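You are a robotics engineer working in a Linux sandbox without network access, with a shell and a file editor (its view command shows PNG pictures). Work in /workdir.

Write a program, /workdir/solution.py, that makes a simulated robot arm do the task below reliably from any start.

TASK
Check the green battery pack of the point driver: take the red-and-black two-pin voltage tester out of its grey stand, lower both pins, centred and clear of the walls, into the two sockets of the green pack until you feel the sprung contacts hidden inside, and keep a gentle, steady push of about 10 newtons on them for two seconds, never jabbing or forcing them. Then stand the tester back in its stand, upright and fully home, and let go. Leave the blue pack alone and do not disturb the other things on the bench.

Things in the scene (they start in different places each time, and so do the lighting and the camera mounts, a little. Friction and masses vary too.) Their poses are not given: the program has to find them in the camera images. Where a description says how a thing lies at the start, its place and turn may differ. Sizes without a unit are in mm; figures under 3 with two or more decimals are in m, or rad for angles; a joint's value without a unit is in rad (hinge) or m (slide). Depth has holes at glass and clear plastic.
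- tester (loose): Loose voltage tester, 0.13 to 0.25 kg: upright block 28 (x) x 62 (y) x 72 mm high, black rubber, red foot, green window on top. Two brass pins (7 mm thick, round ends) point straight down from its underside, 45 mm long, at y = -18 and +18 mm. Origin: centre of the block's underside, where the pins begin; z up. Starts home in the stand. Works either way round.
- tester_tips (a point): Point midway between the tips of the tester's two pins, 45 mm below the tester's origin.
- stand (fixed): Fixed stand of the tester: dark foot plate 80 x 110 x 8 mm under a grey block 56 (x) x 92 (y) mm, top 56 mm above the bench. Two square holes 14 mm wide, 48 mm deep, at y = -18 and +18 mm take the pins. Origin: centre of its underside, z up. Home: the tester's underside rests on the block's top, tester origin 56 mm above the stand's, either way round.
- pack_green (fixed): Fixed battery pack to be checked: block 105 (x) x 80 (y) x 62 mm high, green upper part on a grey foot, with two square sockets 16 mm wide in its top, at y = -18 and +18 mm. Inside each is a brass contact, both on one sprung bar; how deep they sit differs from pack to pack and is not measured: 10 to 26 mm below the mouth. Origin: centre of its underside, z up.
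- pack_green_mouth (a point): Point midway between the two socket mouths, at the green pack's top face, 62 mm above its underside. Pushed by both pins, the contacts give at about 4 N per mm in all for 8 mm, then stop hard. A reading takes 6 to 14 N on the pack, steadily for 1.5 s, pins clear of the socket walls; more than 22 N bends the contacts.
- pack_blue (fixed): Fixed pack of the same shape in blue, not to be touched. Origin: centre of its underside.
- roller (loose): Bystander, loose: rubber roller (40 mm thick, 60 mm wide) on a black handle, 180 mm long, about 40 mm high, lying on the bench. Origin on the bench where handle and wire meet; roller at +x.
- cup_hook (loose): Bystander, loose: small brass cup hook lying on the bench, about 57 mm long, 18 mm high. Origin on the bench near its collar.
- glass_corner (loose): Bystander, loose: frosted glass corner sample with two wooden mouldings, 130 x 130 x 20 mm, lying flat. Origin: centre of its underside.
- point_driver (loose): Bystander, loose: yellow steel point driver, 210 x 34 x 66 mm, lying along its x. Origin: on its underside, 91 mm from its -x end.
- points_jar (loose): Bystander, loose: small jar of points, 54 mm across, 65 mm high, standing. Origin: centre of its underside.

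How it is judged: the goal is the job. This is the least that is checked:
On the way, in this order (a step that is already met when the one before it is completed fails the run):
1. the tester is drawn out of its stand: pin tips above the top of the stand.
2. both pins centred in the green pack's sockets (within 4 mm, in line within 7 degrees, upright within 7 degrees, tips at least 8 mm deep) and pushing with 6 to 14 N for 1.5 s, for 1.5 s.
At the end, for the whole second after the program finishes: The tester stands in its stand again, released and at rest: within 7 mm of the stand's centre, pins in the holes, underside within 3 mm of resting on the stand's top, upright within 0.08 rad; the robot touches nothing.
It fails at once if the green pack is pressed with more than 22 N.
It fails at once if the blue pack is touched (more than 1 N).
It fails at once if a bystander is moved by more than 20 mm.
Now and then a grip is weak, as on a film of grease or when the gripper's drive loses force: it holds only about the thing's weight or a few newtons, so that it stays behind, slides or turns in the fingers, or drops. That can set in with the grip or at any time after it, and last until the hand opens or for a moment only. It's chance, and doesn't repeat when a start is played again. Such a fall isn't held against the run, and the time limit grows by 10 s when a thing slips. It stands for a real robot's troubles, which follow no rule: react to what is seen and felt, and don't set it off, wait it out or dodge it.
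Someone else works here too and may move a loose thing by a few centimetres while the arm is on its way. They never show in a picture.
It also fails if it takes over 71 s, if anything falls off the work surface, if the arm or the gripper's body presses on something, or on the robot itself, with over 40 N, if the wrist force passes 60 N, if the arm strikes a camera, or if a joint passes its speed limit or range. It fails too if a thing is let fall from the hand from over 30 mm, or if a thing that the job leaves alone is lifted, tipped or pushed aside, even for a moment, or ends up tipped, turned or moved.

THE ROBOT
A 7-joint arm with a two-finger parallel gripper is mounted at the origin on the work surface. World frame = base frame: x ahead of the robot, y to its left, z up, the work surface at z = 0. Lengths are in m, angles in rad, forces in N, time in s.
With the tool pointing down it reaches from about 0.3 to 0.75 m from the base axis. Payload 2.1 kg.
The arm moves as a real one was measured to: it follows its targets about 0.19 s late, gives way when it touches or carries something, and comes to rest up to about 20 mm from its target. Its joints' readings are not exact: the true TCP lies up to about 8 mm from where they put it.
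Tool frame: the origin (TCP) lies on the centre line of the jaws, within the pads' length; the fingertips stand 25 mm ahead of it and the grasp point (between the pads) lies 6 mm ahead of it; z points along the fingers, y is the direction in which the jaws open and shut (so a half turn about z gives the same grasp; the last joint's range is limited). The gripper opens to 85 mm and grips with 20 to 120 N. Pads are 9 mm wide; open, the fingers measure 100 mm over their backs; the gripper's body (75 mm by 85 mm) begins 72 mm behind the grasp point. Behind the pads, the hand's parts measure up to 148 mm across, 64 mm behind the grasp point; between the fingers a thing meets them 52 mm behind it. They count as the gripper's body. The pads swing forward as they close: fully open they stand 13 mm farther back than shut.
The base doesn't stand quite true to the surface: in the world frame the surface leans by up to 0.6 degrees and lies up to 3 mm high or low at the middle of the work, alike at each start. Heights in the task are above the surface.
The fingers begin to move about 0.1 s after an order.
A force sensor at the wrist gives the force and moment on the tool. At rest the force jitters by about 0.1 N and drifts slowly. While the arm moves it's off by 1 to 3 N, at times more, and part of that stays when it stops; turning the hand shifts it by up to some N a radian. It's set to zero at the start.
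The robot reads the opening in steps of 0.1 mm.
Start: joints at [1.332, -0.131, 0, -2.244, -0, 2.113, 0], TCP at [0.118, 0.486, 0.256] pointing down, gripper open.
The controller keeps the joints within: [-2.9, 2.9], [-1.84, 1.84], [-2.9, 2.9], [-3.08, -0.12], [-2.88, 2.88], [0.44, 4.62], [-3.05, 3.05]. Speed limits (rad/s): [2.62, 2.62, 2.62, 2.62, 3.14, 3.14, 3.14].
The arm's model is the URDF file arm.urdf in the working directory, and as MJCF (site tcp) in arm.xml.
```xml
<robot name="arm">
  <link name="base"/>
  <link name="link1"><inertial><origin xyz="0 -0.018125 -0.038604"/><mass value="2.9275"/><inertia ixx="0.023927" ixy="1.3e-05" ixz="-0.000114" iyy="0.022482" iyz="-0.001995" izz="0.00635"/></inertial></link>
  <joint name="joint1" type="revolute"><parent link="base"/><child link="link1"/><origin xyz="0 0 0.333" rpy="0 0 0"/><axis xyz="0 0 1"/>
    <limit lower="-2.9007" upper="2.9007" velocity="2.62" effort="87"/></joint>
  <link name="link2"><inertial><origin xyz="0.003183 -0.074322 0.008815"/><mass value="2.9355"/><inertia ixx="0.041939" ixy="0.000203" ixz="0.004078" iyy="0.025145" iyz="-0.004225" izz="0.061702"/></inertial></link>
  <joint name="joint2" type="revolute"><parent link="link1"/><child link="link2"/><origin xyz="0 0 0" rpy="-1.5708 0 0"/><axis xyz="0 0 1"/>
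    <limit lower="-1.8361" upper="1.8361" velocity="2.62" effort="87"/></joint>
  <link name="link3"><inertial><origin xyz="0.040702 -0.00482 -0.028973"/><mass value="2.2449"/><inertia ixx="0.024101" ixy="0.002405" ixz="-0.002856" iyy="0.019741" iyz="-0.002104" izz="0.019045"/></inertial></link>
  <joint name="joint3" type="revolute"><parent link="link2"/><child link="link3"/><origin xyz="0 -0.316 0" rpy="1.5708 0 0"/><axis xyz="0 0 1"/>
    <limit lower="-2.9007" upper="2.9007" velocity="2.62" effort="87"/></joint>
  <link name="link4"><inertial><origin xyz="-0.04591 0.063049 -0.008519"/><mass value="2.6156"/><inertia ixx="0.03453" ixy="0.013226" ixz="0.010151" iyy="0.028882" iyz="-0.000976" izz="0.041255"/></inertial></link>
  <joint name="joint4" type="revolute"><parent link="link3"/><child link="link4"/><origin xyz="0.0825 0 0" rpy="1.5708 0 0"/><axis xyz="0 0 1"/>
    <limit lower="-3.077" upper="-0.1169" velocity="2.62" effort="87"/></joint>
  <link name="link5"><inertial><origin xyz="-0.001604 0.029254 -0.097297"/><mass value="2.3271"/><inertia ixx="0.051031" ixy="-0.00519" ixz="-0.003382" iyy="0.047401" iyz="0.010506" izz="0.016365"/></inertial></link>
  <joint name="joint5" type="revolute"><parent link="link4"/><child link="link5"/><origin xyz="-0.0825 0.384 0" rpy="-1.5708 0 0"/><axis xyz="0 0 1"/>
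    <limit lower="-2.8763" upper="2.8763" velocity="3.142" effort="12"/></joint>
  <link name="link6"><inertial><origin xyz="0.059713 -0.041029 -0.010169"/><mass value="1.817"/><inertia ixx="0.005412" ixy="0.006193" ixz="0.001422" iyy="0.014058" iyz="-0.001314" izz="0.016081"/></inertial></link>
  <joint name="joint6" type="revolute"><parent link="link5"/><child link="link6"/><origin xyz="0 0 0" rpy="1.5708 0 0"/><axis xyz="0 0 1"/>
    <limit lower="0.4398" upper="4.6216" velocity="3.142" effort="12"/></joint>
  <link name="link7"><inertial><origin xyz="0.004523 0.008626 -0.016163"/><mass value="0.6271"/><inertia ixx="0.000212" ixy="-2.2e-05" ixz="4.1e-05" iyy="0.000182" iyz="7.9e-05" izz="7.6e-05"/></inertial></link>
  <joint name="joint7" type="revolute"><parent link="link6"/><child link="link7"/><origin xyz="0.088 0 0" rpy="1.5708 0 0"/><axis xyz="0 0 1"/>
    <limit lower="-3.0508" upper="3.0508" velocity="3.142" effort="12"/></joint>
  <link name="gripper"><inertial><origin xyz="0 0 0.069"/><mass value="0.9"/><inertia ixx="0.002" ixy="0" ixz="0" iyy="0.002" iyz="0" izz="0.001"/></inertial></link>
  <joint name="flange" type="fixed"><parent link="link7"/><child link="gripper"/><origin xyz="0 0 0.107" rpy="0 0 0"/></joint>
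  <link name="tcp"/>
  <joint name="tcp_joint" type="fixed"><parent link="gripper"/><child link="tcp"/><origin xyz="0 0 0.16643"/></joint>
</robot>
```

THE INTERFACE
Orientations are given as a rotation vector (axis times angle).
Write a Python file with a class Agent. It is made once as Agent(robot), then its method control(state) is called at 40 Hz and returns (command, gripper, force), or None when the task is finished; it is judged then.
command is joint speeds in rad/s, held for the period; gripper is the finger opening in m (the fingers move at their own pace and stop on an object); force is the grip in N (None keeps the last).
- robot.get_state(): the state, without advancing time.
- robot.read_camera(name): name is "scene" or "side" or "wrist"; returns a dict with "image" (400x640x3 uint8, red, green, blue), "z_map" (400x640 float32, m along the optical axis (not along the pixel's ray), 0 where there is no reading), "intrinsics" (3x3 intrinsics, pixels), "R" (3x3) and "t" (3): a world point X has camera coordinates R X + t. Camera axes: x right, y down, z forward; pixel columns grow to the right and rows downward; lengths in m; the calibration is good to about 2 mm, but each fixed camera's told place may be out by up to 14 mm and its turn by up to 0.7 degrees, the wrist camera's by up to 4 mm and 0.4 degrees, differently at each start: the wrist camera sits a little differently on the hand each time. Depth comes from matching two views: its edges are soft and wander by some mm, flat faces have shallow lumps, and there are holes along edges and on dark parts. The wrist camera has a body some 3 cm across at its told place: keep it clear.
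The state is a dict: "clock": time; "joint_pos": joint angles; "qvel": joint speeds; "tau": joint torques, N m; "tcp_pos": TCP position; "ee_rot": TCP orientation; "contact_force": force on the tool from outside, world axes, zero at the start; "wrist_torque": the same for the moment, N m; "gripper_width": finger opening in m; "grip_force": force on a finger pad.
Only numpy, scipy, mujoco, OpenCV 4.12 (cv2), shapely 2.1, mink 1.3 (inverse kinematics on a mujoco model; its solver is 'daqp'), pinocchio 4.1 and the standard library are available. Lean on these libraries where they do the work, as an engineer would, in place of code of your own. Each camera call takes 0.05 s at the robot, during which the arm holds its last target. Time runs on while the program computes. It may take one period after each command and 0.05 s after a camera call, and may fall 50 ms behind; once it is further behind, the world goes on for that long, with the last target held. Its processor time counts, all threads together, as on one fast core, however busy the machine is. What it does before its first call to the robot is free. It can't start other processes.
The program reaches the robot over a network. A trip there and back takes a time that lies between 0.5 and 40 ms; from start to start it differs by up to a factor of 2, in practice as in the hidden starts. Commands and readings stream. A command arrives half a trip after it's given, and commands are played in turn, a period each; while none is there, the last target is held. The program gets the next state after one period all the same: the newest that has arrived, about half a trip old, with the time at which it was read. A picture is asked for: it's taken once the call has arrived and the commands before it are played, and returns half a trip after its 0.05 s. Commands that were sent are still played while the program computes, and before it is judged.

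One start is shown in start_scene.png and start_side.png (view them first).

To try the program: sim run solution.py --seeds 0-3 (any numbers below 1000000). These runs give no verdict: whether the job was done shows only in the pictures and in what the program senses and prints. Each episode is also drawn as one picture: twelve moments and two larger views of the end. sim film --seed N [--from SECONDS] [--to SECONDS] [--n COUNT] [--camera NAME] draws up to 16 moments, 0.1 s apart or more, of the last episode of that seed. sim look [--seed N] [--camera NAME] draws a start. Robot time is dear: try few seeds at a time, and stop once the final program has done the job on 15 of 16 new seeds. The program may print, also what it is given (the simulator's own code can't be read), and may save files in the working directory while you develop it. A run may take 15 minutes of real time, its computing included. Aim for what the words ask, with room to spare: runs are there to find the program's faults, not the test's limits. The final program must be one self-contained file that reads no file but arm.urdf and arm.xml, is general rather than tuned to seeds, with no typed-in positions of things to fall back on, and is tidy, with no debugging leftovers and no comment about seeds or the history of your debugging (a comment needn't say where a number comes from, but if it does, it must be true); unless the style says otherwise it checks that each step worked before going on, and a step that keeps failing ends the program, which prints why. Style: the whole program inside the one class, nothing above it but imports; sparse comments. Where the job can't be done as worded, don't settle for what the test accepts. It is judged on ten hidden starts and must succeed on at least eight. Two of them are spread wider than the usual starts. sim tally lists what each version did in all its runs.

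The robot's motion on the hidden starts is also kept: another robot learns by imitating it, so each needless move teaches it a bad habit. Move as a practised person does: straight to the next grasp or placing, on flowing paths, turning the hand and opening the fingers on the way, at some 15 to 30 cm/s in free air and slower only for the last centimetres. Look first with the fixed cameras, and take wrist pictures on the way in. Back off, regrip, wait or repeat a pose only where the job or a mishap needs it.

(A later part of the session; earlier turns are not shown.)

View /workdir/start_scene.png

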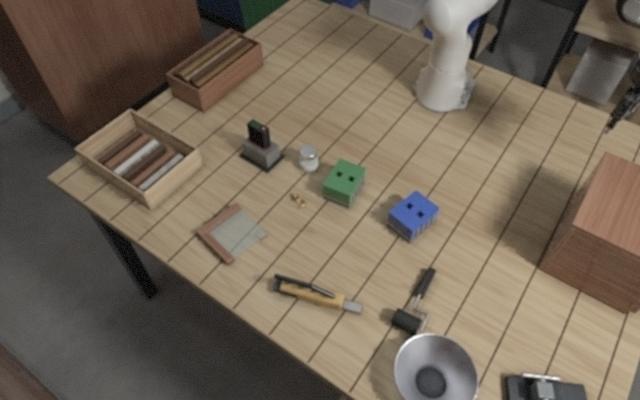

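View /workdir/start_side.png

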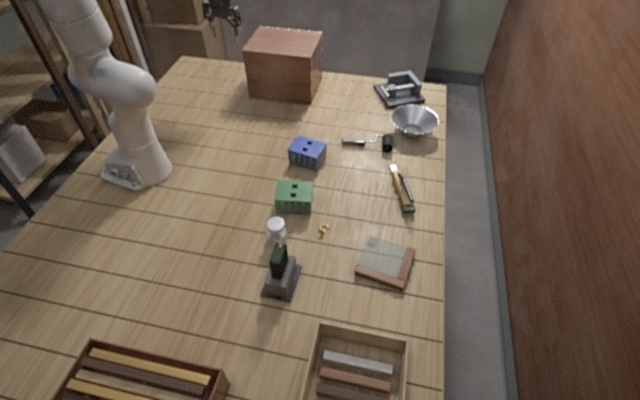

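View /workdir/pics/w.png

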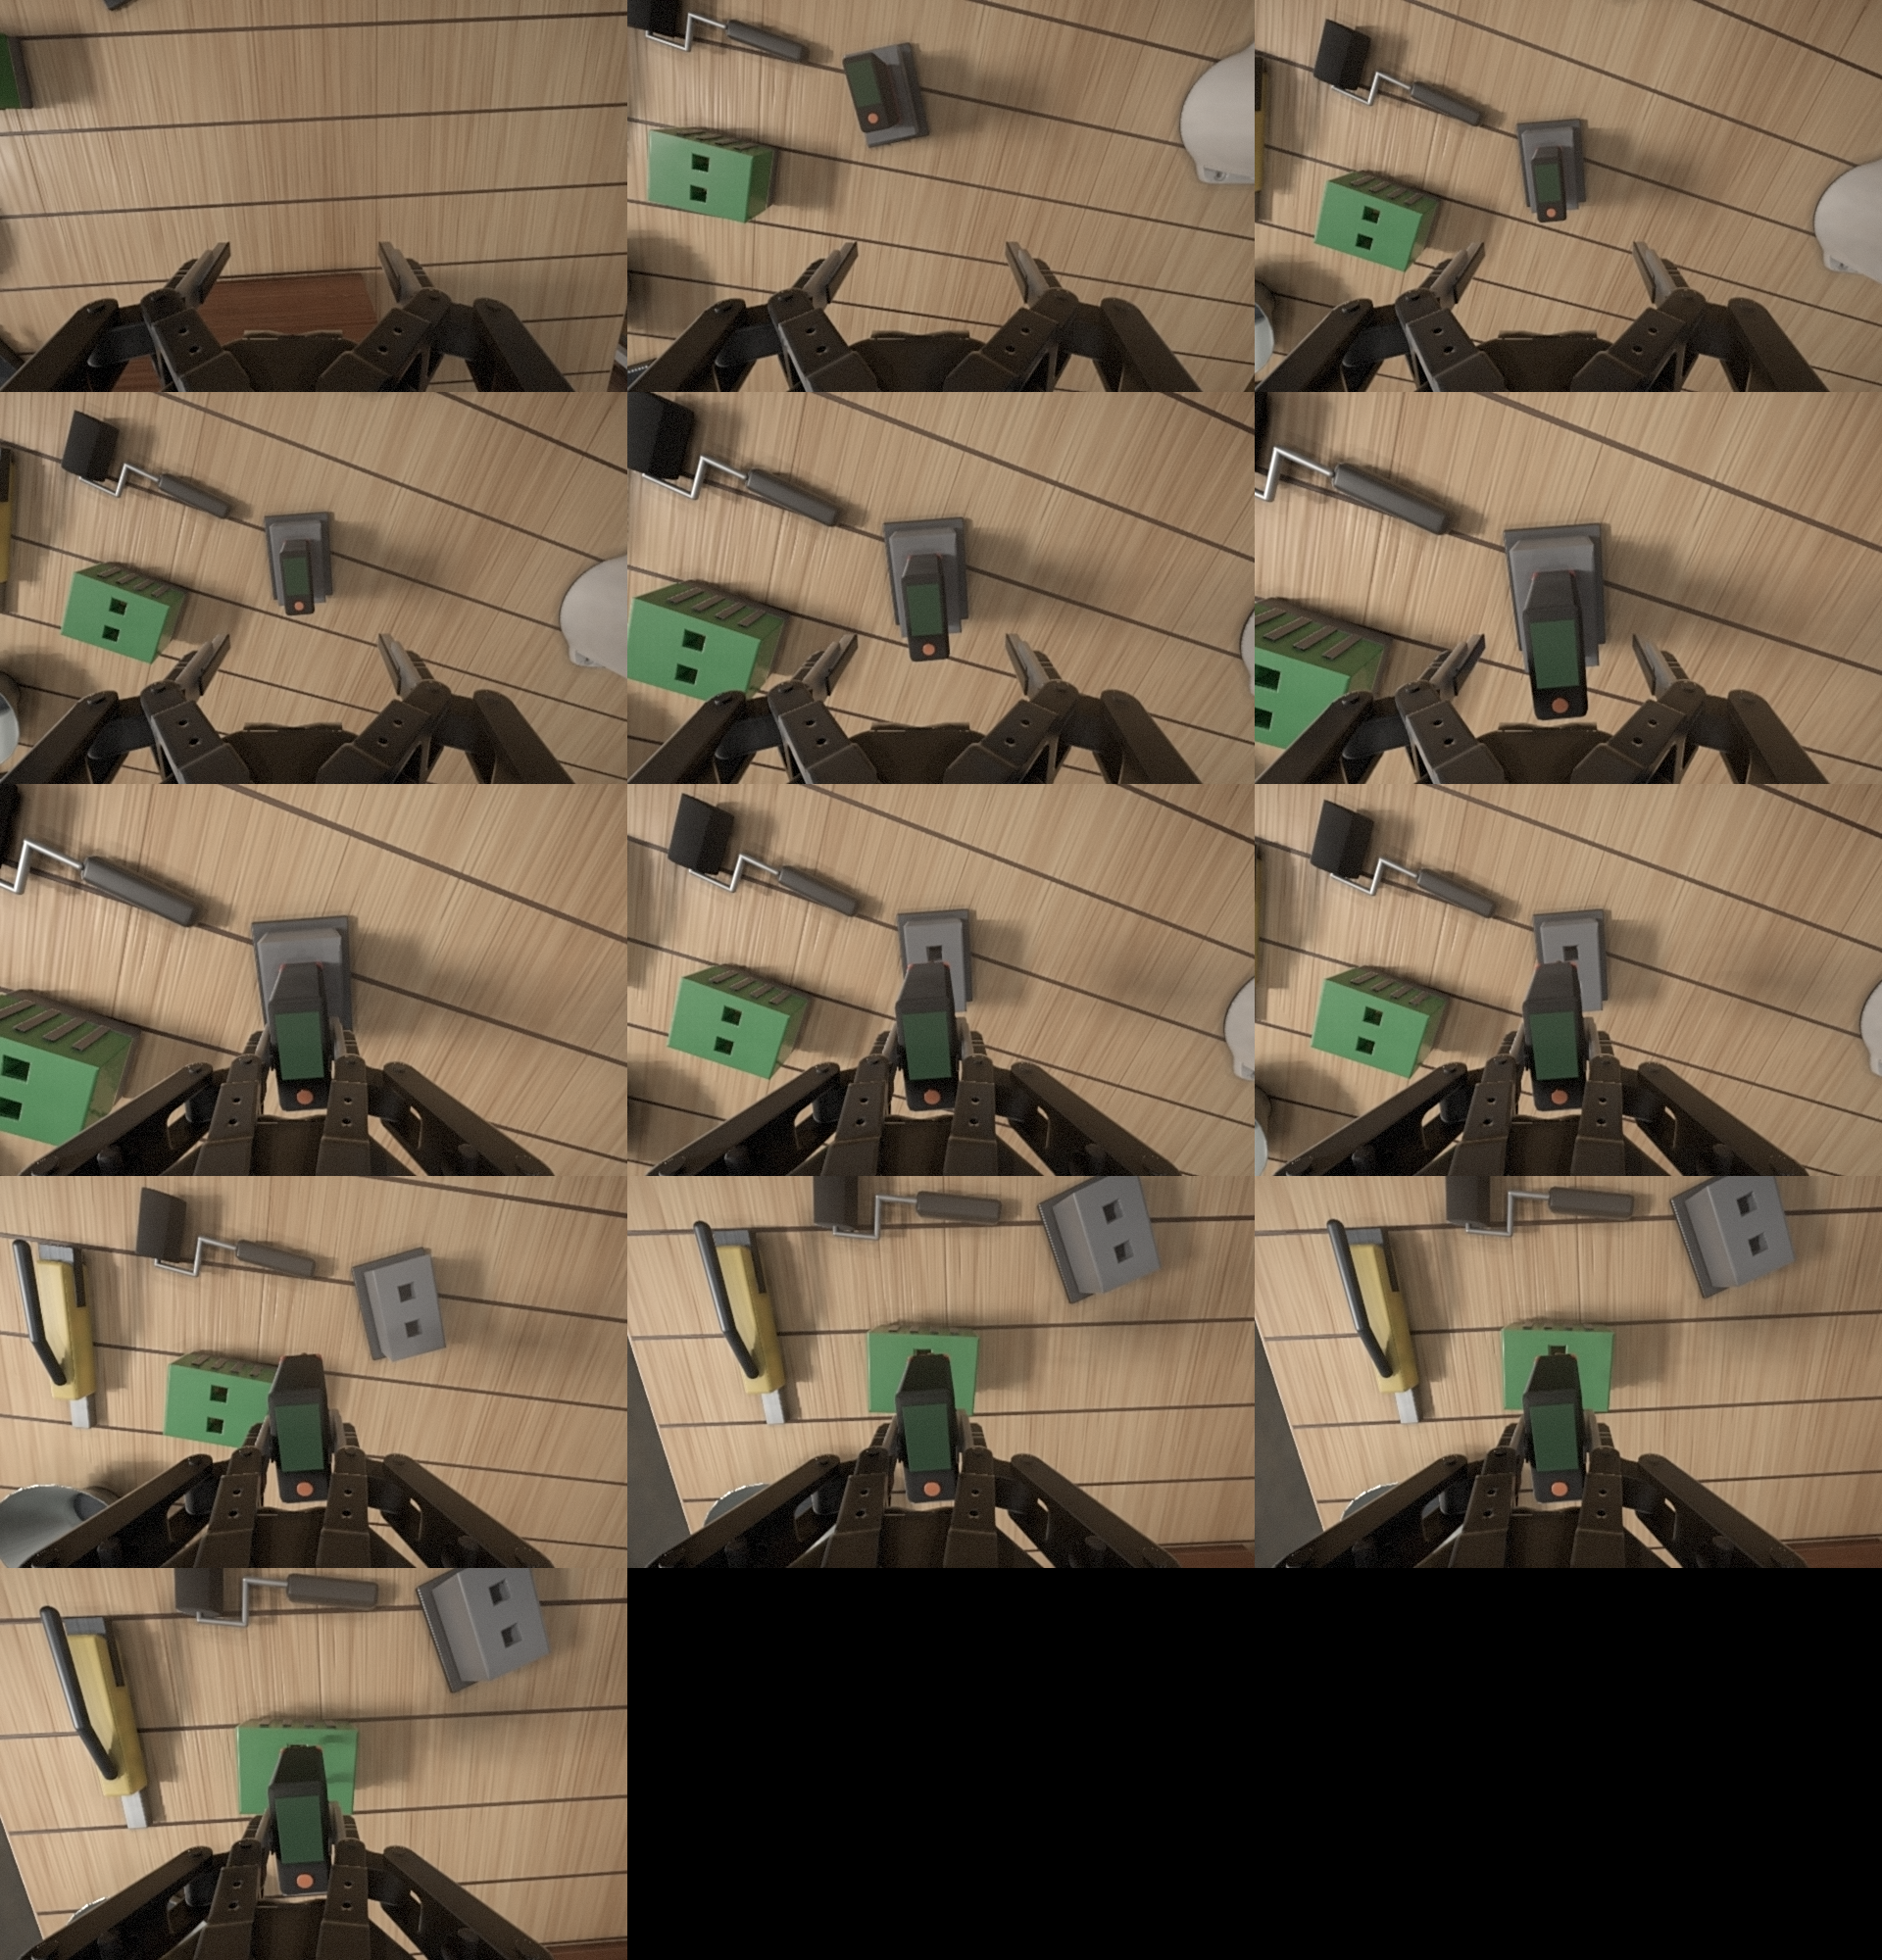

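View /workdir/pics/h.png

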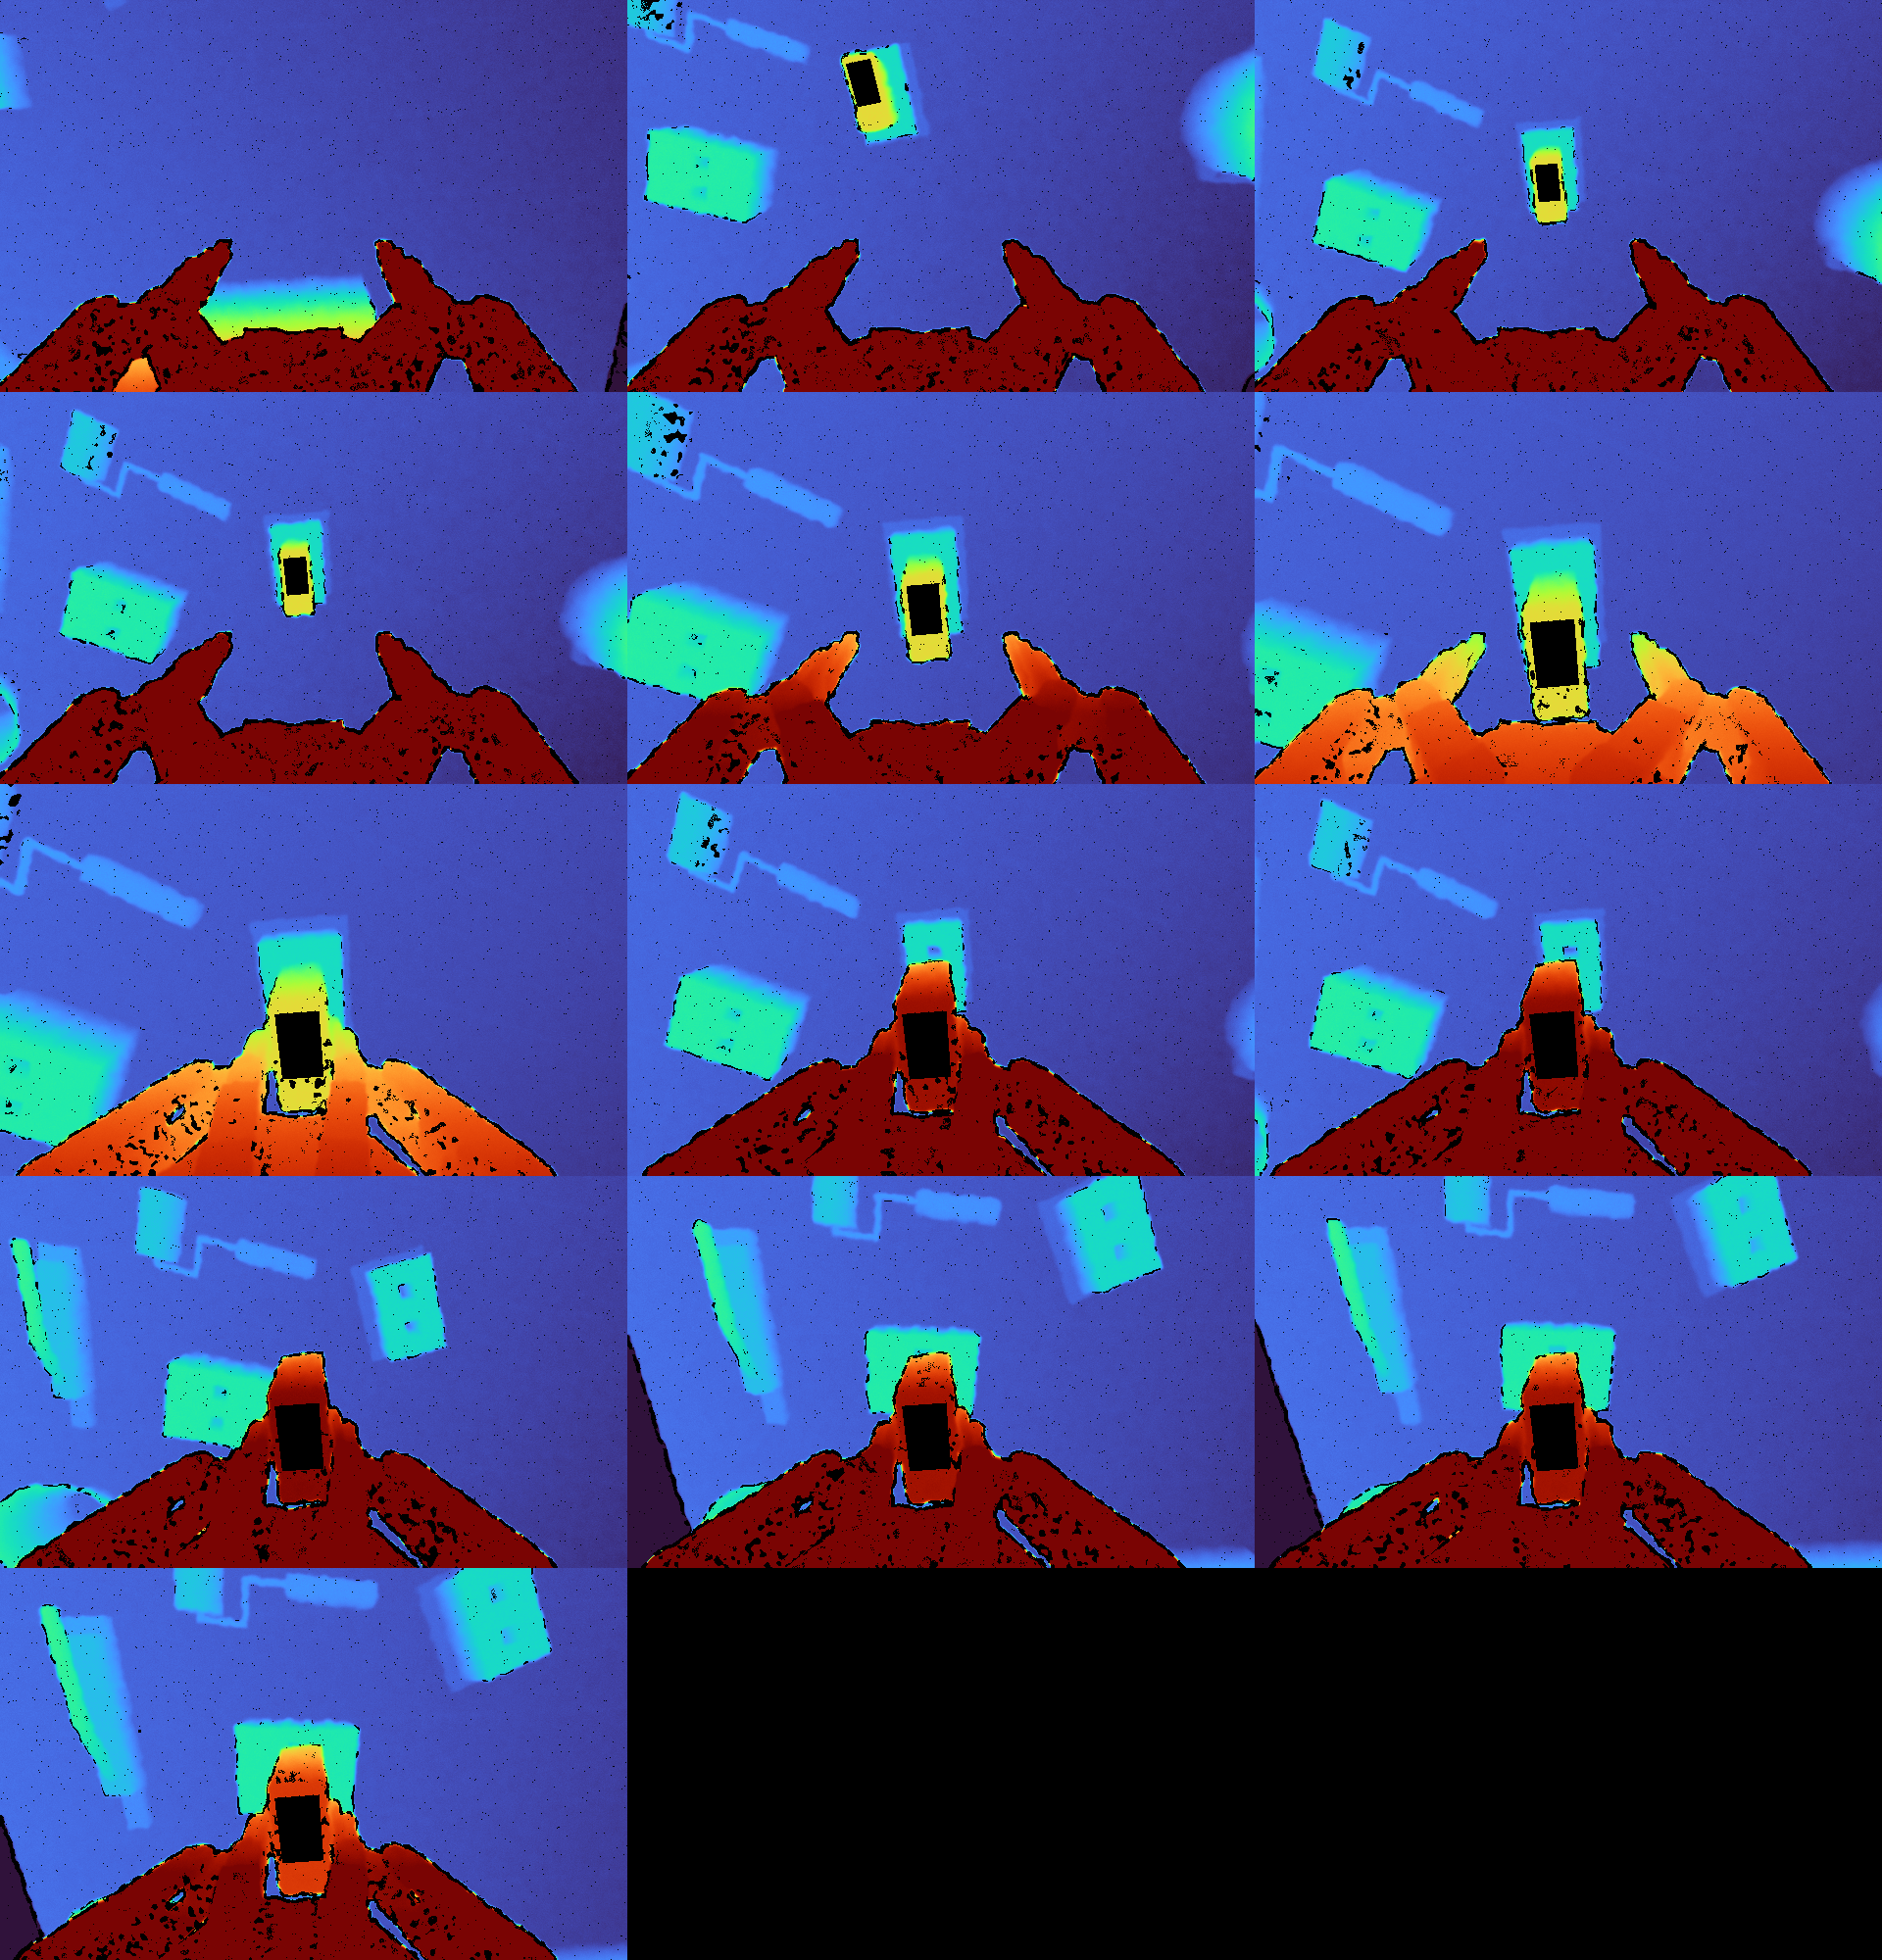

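```bash
cd /workdir; cat > dev/v3.py <<'E'
import numpy as np,pickle,cv2
np.set_printoptions(precision=2,suppress=True,linewidth=200)
log,pics=pickle.load(open('data/p1.pkl','rb'))
from scipy.spatial.transform import Rotation as Ro
M=None;res=[]
for i,c in enumerate(pics):
    v,u=np.mgrid[:400,:640]; K=c['intrinsics']; z=c['z_map']
    P=np.stack([(u-K[0,2])/K[0,0]*z,(v-K[1,2])/K[1,1]*z,z],-1)
    W=(P-c['t'])@c['R']; C=-c['R'].T@c['t']
    A=np.concatenate([W[...,:2]-C[:2],np.ones((400,640,1))],-1); k=(z>0)&(abs(W[...,2])<.03)
    for th in (.01,.005,.003,.003):
        co=np.linalg.lstsq(A[k],W[k][:,2],rcond=None)[0]; k=(z>0)&(abs(A@co-W[...,2])<th)
    r=W[...,2]-A@co
    g=(c['image'][...,1]>1.3*c['image'][...,0])&(abs(r-.062)<.006)
    o=[]
    for s in ('st','st2'):
        Rt=Ro.from_rotvec(c[s]['ee_rot']).as_matrix(); o+=[1e3*Rt.T@(C-c[s]['tcp_pos']),c[s]['clock']]
    print(i,c['tag'],C*1e3,'tilt deg',np.degrees(co[:2]),'z0 %.1f sd %.2f'%(co[2]*1e3,r[k].std()*1e3),'pack h %.1f'%(np.median(r[g])*1e3),*o)
    res.append(cv2.applyColorMap(np.clip((r+.004)/.008*255,0,255).astype(np.uint8),cv2.COLORMAP_TURBO))
z=lambda i:cv2.resize(pics[i]['image'][120:350,230:390,::-1],None,fx=4,fy=4,interpolation=cv2.INTER_CUBIC)
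g=lambda a:(255*(a/255.)**.6).astype(np.uint8)
cv2.imwrite('pics/z.png',np.vstack([g(np.hstack([z(6),z(8),z(13)])),np.hstack([res[1],res[6],res[13]])]))
E
python dev/v3.py
```

View /workdir/pics/z.png

```text
0 a [108.34 401.22 396.06] tilt deg [0.92 0.65] z0 -1.3 sd 0.87 pack h nan [ -77.73   -4.6  -147.27] 0.8 [ -73.97  -12.14 -148.  ] 0.8583
1 a [237.2  268.   395.36] tilt deg [1.15 0.44] z0 -0.5 sd 0.86 pack h nan [ -79.79   -3.11 -147.37] 1.4833 [ -61.52  -19.99 -147.56] 1.5417
2 a [385.14  72.26 393.75] tilt deg [1.34 0.01] z0 1.6 sd 0.87 pack h 62.4 [ -79.61   -4.54 -147.43] 2.1667 [ -61.69  -12.39 -147.08] 2.2333
3 a [454.74  -2.21 390.81] tilt deg [ 1.36 -0.16] z0 2.9 sd 0.87 pack h 62.2 [ -77.52   -5.36 -147.35] 2.8583 [ -76.14   -6.67 -147.57] 2.9167
4 a [458.23  -2.32 390.54] tilt deg [ 1.36 -0.16] z0 2.9 sd 0.88 pack h 62.2 [ -77.26   -5.57 -147.39] 3.9167 [ -77.28   -5.57 -147.39] 3.975
5 b [463.24  -1.41 312.09] tilt deg [ 1.36 -0.13] z0 3.2 sd 0.78 pack h 62.2 [ -77.26   -5.56 -147.41] 5.975 [ -77.26   -5.58 -147.37] 6.0417
6 c [466.19  -0.94 257.74] tilt deg [ 1.35 -0.1 ] z0 3.4 sd 0.74 pack h 62.2 [ -77.27   -5.59 -147.38] 18.4417 [ -77.26   -5.57 -147.4 ] 18.5
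7 grip [466.85  -0.92 258.48] tilt deg [ 1.35 -0.09] z0 3.4 sd 0.73 pack h 62.2 [ -77.26   -5.58 -147.39] 20.0 [ -77.28   -5.58 -147.38] 20.0583
8 lift [467.5   -0.8  347.56] tilt deg [ 1.37 -0.15] z0 3.3 sd 0.82 pack h 62.3 [ -77.26   -5.57 -147.4 ] 22.1583 [ -77.29   -5.58 -147.38] 22.225
9 carry [472.62   0.87 351.72] tilt deg [ 1.37 -0.14] z0 3.3 sd 0.82 pack h 62.2 [ -77.15   -5.1  -147.59] 22.725 [ -78.35   -9.05 -146.2 ] 22.7833
10 carry [537.71  59.7  355.01] tilt deg [ 1.41 -0.09] z0 3.9 sd 0.83 pack h 62.3 [ -76.17   -3.96 -147.33] 23.2833 [ -84.11  -15.04 -147.94] 23.3417
11 carry [603.51 113.62 345.87] tilt deg [ 1.44 -0.08] z0 4.7 sd 0.82 pack h 62.4 [ -76.92   -5.11 -147.33] 23.8417 [ -79.25   -8.26 -147.84] 23.9083
12 carry [610.88 117.71 345.93] tilt deg [ 1.44 -0.08] z0 4.8 sd 0.82 pack h 62.4 [ -77.28   -5.56 -147.4 ] 24.9083 [ -77.28   -5.57 -147.4 ] 24.9667
13 hover [612.55 118.23 323.68] tilt deg [ 1.45 -0.08] z0 4.8 sd 0.79 pack h 62.3 [ -77.26   -5.57 -147.4 ] 26.9667 [ -77.26   -5.57 -147.41] 27.025
numpy/_core/fromnumeric.py:3860: RuntimeWarning: Mean of empty slice.
  return _methods._mean(a, axis=axis, dtype=dtype,
numpy/_core/_methods.py:144: RuntimeWarning: invalid value encountered in scalar divide
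  ret = ret.dtype.type(ret / rcount)
```

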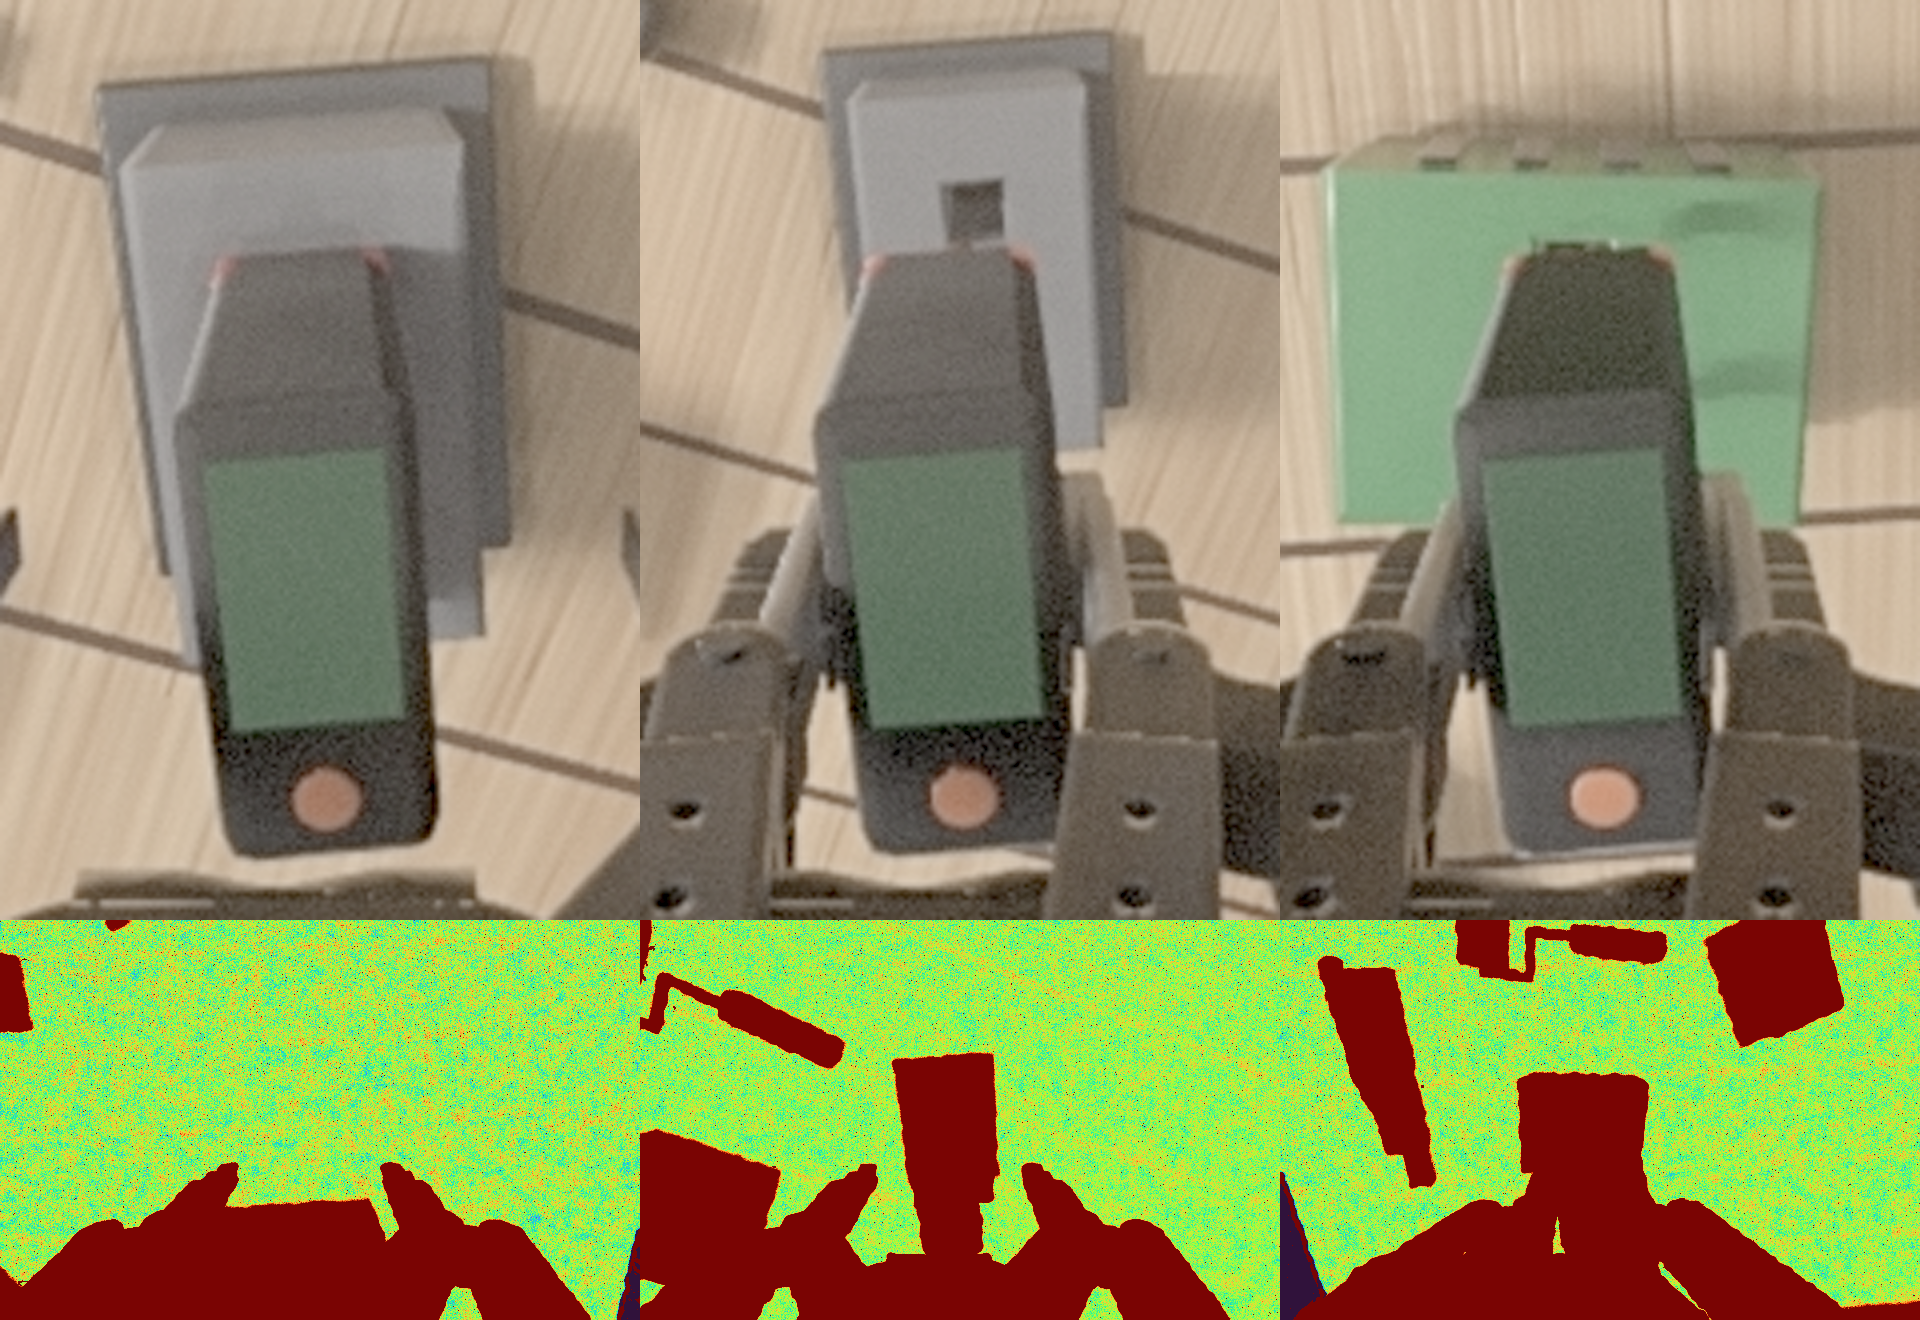

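```bash
cd /workdir; cat > dev/id.py <<'E'
import numpy as np,pickle,mujoco
np.set_printoptions(precision=2,suppress=True,linewidth=200)
log,pics=pickle.load(open('data/p1.pkl','rb'))
m=mujoco.MjModel.from_xml_path('arm.xml'); d=mujoco.MjData(m)
t=np.array([l['clock'] for l in log]); q=np.array([l['joint_pos'] for l in log]); qd=np.array([l['qvel'] for l in log]); qt=np.array([l['qt'] for l in log]); tau=np.array([l['tau'] for l in log])
print(np.diff(t)[:30]*1e3)
G=[];J=[];JF=[];M=[]
for a,b in zip(q,qd):
    d.qpos[:]=a; d.qvel[:]=b; mujoco.mj_forward(m,d); G.append(d.qfrc_bias.copy())
    j=np.zeros((6,7)); mujoco.mj_jacSite(m,d,j[:3],j[3:],0); J.append(j)
    j=np.zeros((6,7)); mujoco.mj_jacBody(m,d,j[:3],j[3:],m.body('gripper').id); JF.append(j)
G=np.array(G);J=np.array(J);JF=np.array(JF)
r=tau-G
for i in range(0,len(t),24): print('%.2f'%t[i],r[i],(qt[i]-q[i])*1e3,qd[i])
for name,JJ in(('tcp',J),('fl',JF)):
  for lag in (0,1,2,3,4):
    e=np.roll(qt,lag,0)-q; rows=[]
    for i in range(len(t)):
        j=JJ[i]; A=np.c_[np.diag(e[i]),j[:3].T@j[:3]@e[i],j[3:].T@j[3:]@e[i],-np.diag(qd[i]),-j[:3].T@j[:3]@qd[i],-j[3:].T@j[3:]@qd[i],np.eye(7)]; rows.append(A)
    A=np.vstack(rows[5:]); y=r[5:].ravel(); c=np.linalg.lstsq(A,y,rcond=None)[0]
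    print(name,lag,c[:9],c[9:18],c[18:],(A@c-y).reshape(-1,7).std(0))
E
python dev/id.py
```

```text
[200.   25.   25.   25.   25.   25.   25.   25.   25.   25.   25.   25.   25.   25.   25.   25.   25.   25.   25.   25.   25.   25.   25.   25.   25.   83.3  25.   25.   25.   25. ]
0.00 [ 0.16 -1.16  0.19  1.14  0.01  0.33  0.06] [-0.01 -3.61  0.    5.28 -0.01  0.96  0.  ] [-0.  0.  0.  0.  0.  0.  0.]
0.78 [-1.63 -4.04 -1.3   0.77 -0.28  0.36 -0.43] [ -68.46  -91.92    0.01  -81.4    -0.03    9.08 -120.49] [-0.2  -0.09  0.   -0.14 -0.   -0.   -0.31]
1.43 [-1.68 -2.56 -1.37  1.14 -0.42  0.09 -0.43] [-202.   -122.18    6.86  -95.98   -0.01   -0.   -310.52] [-0.83 -0.39 -0.03 -0.37  0.   -0.   -1.24]
2.09 [ 0.49 -0.22  0.8   2.98 -0.32  1.17 -0.35] [-156.55   60.35   14.54   61.21   -0.01   16.67 -243.09] [-0.83  0.06 -0.    0.05 -0.    0.03 -1.19]
2.76 [ 0.41 -1.62  1.4   2.27 -0.17  0.99 -0.33] [-27.54  28.26  14.52  38.45  -0.02   7.46 -44.2 ] [-0.15  0.15  0.    0.13  0.   -0.   -0.23]
3.42 [-0.28 -1.31  0.98  2.46 -0.18  0.92 -0.36] [-13.73   6.49  13.18  19.13   0.01   7.45 -17.45] [-0.  0. -0.  0.  0.  0. -0.]
4.08 [-0.27 -1.3   0.97  2.44 -0.18  0.93 -0.36] [-13.73   7.94  13.16  17.08  -0.03  11.   -17.38] [-0.  0.  0.  0. -0.  0.  0.]
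4.67 [-0.28 -0.57  0.95  0.48 -0.19  1.02 -0.38] [-13.74  50.24  13.15 -34.85  -0.03 103.16 -17.33] [-0.    0.24  0.   -0.19  0.    0.41 -0.  ]
5.28 [-0.28 -1.8   0.95  1.07 -0.19  1.01 -0.37] [-13.75 -10.96  13.15  -3.9   -0.01  19.83 -17.11] [-0.    0.   -0.   -0.    0.    0.01 -0.  ]
5.88 [-0.28 -1.83  0.94  1.09 -0.19  1.04 -0.37] [-13.76 -10.95  13.14  -3.94  -0.02  19.29 -17.13] [ 0.  0.  0.  0. -0.  0.  0.]
6.54 [-0.47 -1.37  0.82  1.84 -0.2   1.03 -0.36] [-15.62   3.9   13.14  12.57  -0.02  15.3  -18.57] [ 0.    0.    0.   -0.   -0.    0.01 -0.  ]
7.14 [-0.52 -1.    0.78  2.2  -0.2   1.01 -0.38] [-16.39  16.39  13.15  25.46   0.    11.13 -19.01] [-0.    0.03  0.    0.03  0.    0.   -0.  ]
7.74 [-0.5  -1.11  0.79  2.2  -0.2   0.98 -0.37] [-15.52   7.56  13.18  17.01  -0.01  10.85 -18.21] [-0.  0. -0.  0.  0.  0.  0.]
8.34 [-0.32 -1.47  0.9   1.32 -0.19  0.82 -0.35] [-13.71  -7.2   13.17   0.32  -0.02  12.76 -16.39] [-0. -0.  0. -0.  0.  0. -0.]
8.94 [-0.13 -2.23  0.99  0.55 -0.18  0.74 -0.32] [-11.59 -24.18  12.68 -17.04   0.    14.7  -14.25] [ 0.    0.   -0.   -0.01 -0.   -0.    0.  ]
9.54 [-0.09 -2.63  0.97  0.6  -0.16  0.81 -0.31] [-11.28 -26.32  12.04 -15.12   0.01  14.91 -13.97] [-0. -0. -0.  0.  0. -0. -0.]
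10.14 [ 0.55 -2.57  0.98  0.74 -0.1   0.83 -0.13] [  0.15 -23.77   8.25 -12.32  -0.02  14.66  -2.51] [-0.   -0.    0.01 -0.   -0.    0.    0.  ]
10.74 [ 1.13 -2.48  1.02  0.97  0.01  0.88  0.13] [ 10.74 -20.62   2.63  -8.86  -0.03  14.31  10.54] [ 0.02  0.   -0.    0.   -0.    0.   -0.  ]
11.34 [ 1.03 -2.46  0.91  1.04  0.05  0.88  0.22] [  6.41 -20.24   2.58  -8.43  -0.02  14.25  12.17] [-0.  0. -0.  0.  0. -0.  0.]
11.94 [-0.09 -2.52  0.16  0.88  0.03  0.84  0.13] [ -4.98 -22.99   2.57 -11.46   0.01  14.57   0.8 ] [-0. -0. -0.  0.  0. -0.  0.]
12.54 [-0.51 -2.61 -0.1   0.66 -0.09  0.82 -0.16] [-11.64 -25.97   2.57 -14.74   0.    14.87 -12.33] [-0.02  0.    0.    0.    0.    0.    0.  ]
13.14 [-0.46 -2.64 -0.02  0.6  -0.12  0.8  -0.23] [ -7.35 -26.3    2.57 -15.14  -0.01  14.89 -13.96] [-0. -0.  0. -0. -0.  0.  0.]
13.74 [-0.46 -3.1  -0.02  1.09 -0.12  0.54 -0.23] [ -7.38 -33.89   2.58  -9.93  -0.02  -0.01 -13.95] [-0.   -0.02 -0.   -0.   -0.    0.    0.  ]
14.34 [-0.45 -3.02 -0.02  1.19 -0.12 -0.04 -0.23] [ -7.36 -33.03   2.57  -3.72  -0.05 -17.06 -13.97] [ 0.   -0.02 -0.    0.    0.    0.   -0.  ]
14.94 [-0.47 -2.96 -0.01  1.16 -0.13 -0.17 -0.23] [ -7.34 -28.03   2.58  -2.93  -0.01 -18.08 -13.96] [-0.  0.  0. -0. -0. -0.  0.]
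15.54 [-0.46 -2.06 -0.02  0.53 -0.12  0.02 -0.23] [ -7.35 -18.65   2.58  -7.93  -0.01  -3.17 -13.97] [ 0.    0.   -0.   -0.01  0.   -0.    0.  ]
16.14 [-0.46 -1.35 -0.02  0.6  -0.11  0.58 -0.23] [ -7.34  -7.54   2.55  -6.39  -0.01  13.85 -13.97] [ 0.   -0.   -0.   -0.01 -0.    0.   -0.  ]
16.74 [-0.46 -1.17 -0.02  0.61 -0.12  0.75 -0.23] [ -7.37  -6.18   2.6   -3.27  -0.02  15.98 -13.94] [ 0.  0. -0.  0.  0.  0.  0.]
17.34 [-0.57  0.26 -0.1  -0.12 -0.13  0.99 -0.25] [ -9.72  47.72   2.55 -14.01  -0.    80.85 -16.65] [-0.    0.12 -0.   -0.06 -0.    0.2  -0.  ]
17.94 [-0.47 -2.16 -0.02  1.3  -0.17  1.07 -0.34] [ -8.15  -3.71   2.59  -1.51  -0.01  23.39 -18.8 ] [-0.    0.06  0.   -0.   -0.    0.05 -0.  ]
18.60 [-0.48 -1.55 -0.03  1.09 -0.16  1.04 -0.34] [ -8.12  -6.92   2.6   -1.49   0.02  19.34 -18.81] [-0.  0. -0.  0. -0. -0. -0.]
19.20 [-0.45 -1.33 -0.01  0.81 -0.17  0.84 -0.35] [ -7.79  -6.4    2.44  -2.02   0.    15.99 -18.75] [-0.  0. -0.  0. -0. -0. -0.]
19.80 [-0.45 -1.33 -0.02  0.82 -0.16  0.83 -0.33] [ -7.8   -6.38   2.41  -1.98  -0.03  16.   -18.76] [-0. -0. -0. -0. -0.  0. -0.]
20.46 [-0.45 -3.09 -0.01  1.98 -0.17  0.57 -0.34] [ -7.79 -38.59   2.43   5.86  -0.   -24.11 -18.74] [ 0. -0. -0. -0.  0. -0.  0.]
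21.06 [-0.46 -3.98 -0.01  3.08 -0.17  0.02 -0.34] [ -7.79 -82.22   2.43  30.56  -0.   -97.22 -18.74] [ 0.   -0.27  0.    0.11  0.   -0.36  0.  ]
21.66 [-0.46 -3.44 -0.    2.96 -0.17 -0.03 -0.34] [ -7.75 -21.77   2.43  16.13   0.   -28.33 -18.74] [ 0.   -0.01 -0.    0.    0.   -0.02 -0.  ]
22.32 [-0.46 -3.63 -0.    3.07 -0.15  0.   -0.34] [ -6.67 -18.51   2.43  19.18  -0.03 -26.68 -15.63] [-0.  0.  0. -0. -0. -0. -0.]
22.98 [ 1.61 -1.42  1.41  4.48  0.2   0.21  0.45] [ 45.89 164.3    2.09 215.38  -0.01 -57.59 151.14] [ 0.15  0.41  0.    0.46 -0.   -0.04  0.48]
23.64 [ 1.03 -3.97  0.79  3.69  0.14  0.03  0.35] [ 15.95  94.72  -0.61 166.56  -0.   -72.66  74.  ] [ 0.06  0.44 -0.    0.6   0.   -0.18  0.34]
24.31 [ 1.   -3.09  0.68  3.46  0.13 -0.01  0.36] [  5.15   3.84  -0.62  36.28  -0.01 -27.5   15.74] [-0.    0.   -0.    0.01 -0.   -0.01  0.  ]
24.91 [ 1.   -3.11  0.66  3.53  0.13  0.    0.37] [  5.12   3.84  -0.63  35.68  -0.01 -26.71  15.46] [ 0. -0.  0. -0.  0. -0. -0.]
25.57 [ 0.99 -2.51  0.66  2.51  0.13  0.81  0.37] [ 5.13 12.71 -0.64 14.62  0.02 12.42 15.45] [ 0.    0.06 -0.    0.   -0.    0.    0.  ]
26.17 [ 1.   -3.37  0.67  2.6   0.13  1.22  0.37] [ 5.13 -7.79 -0.64  7.35 -0.02 14.33 15.43] [-0. -0. -0. -0.  0.  0.  0.]
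26.77 [ 1.   -3.36  0.66  2.58  0.13  1.2   0.37] [ 5.16 -7.78 -0.62  7.38  0.02 13.86 15.41] [-0.  0. -0. -0. -0.  0.  0.]
tcp 0 [ 18.35  28.21  67.64  14.61 868.44  26.79  14.22 219.18  -2.94] [ 5.05  6.54 12.8   4.83  2.88  5.35  2.85 37.14 -0.29] [ 0.12 -1.06  0.16  0.48 -0.08  0.17 -0.05] [0.35 0.37 0.22 0.5  0.15 0.26 0.17]
tcp 1 [ 22.81  32.41  68.54  17.77 719.46  28.33  16.   248.97  -2.32] [ 5.26  7.23  7.57  5.65  1.84  5.2   2.89 37.8  -0.15] [ 0.14 -0.87  0.14  0.31 -0.08  0.1  -0.03] [0.3  0.3  0.19 0.43 0.14 0.25 0.14]
tcp 2 [ 26.51  37.12  69.34  20.76 529.27  29.27  17.27 277.    -1.32] [ 5.11  7.87  2.35  6.21  0.59  4.8   2.74 36.54  0.05] [ 0.15 -0.68  0.12  0.15 -0.07  0.03 -0.01] [0.25 0.23 0.17 0.37 0.13 0.25 0.11]
tcp 3 [ 28.6   41.96  70.06  22.99 308.27  29.6   17.89 300.56  -0.12] [ 4.55  8.33 -2.34  6.33 -0.78  4.19  2.39 33.1   0.27] [ 0.16 -0.5   0.1   0.01 -0.07 -0.04  0.  ] [0.22 0.17 0.16 0.32 0.12 0.25 0.09]
tcp 4 [ 28.69  46.26  70.73  24.03  76.03  29.42  17.92 317.42   1.03] [ 3.68  8.43 -6.05  5.97 -2.15  3.44  1.91 27.57  0.48] [ 0.15 -0.36  0.08 -0.09 -0.07 -0.09  0.01] [0.22 0.15 0.16 0.3  0.11 0.25 0.08]
fl 0 [ 15.9   15.93  54.24  17.15 552.83  23.87   9.85 271.59   4.36] [ 4.43  4.59 17.13  5.31  1.31  4.4   2.23 45.23  0.61] [ 0.05 -1.02  0.19  0.53 -0.06  0.25 -0.04] [0.38 0.34 0.25 0.41 0.08 0.14 0.14]
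fl 1 [ 21.64  18.8   53.78  20.2  465.14  25.12  10.72 307.47   6.16] [ 4.96  5.36 10.99  6.02  0.87  4.21  2.2  45.53  0.82] [ 0.07 -0.82  0.17  0.37 -0.05  0.19 -0.02] [0.32 0.26 0.21 0.33 0.06 0.11 0.11]
fl 2 [ 26.94  22.36  53.2   22.92 350.96  25.78  11.02 341.28   8.39] [ 5.11  6.22  4.9   6.42  0.3   3.8   2.02 43.55  1.05] [ 0.08 -0.62  0.15  0.21 -0.04  0.12  0.  ] [0.26 0.19 0.18 0.24 0.05 0.07 0.08]
fl 3 [ 30.64  26.36  52.64  24.77 217.49  25.88  10.73 369.88  10.74] [ 4.76  7.   -0.58  6.37 -0.38  3.21  1.7  39.05  1.24] [ 0.08 -0.42  0.13  0.08 -0.03  0.05  0.02] [0.22 0.11 0.15 0.16 0.04 0.04 0.06]
fl 4 [ 32.01  30.21  52.3   25.41  79.34  25.57  10.06 390.53  12.83] [ 3.98  7.5  -4.94  5.84 -1.1   2.51  1.31 32.19  1.33] [ 0.07 -0.27  0.1  -0.03 -0.02  0.    0.03] [0.21 0.08 0.14 0.15 0.03 0.03 0.05]
```

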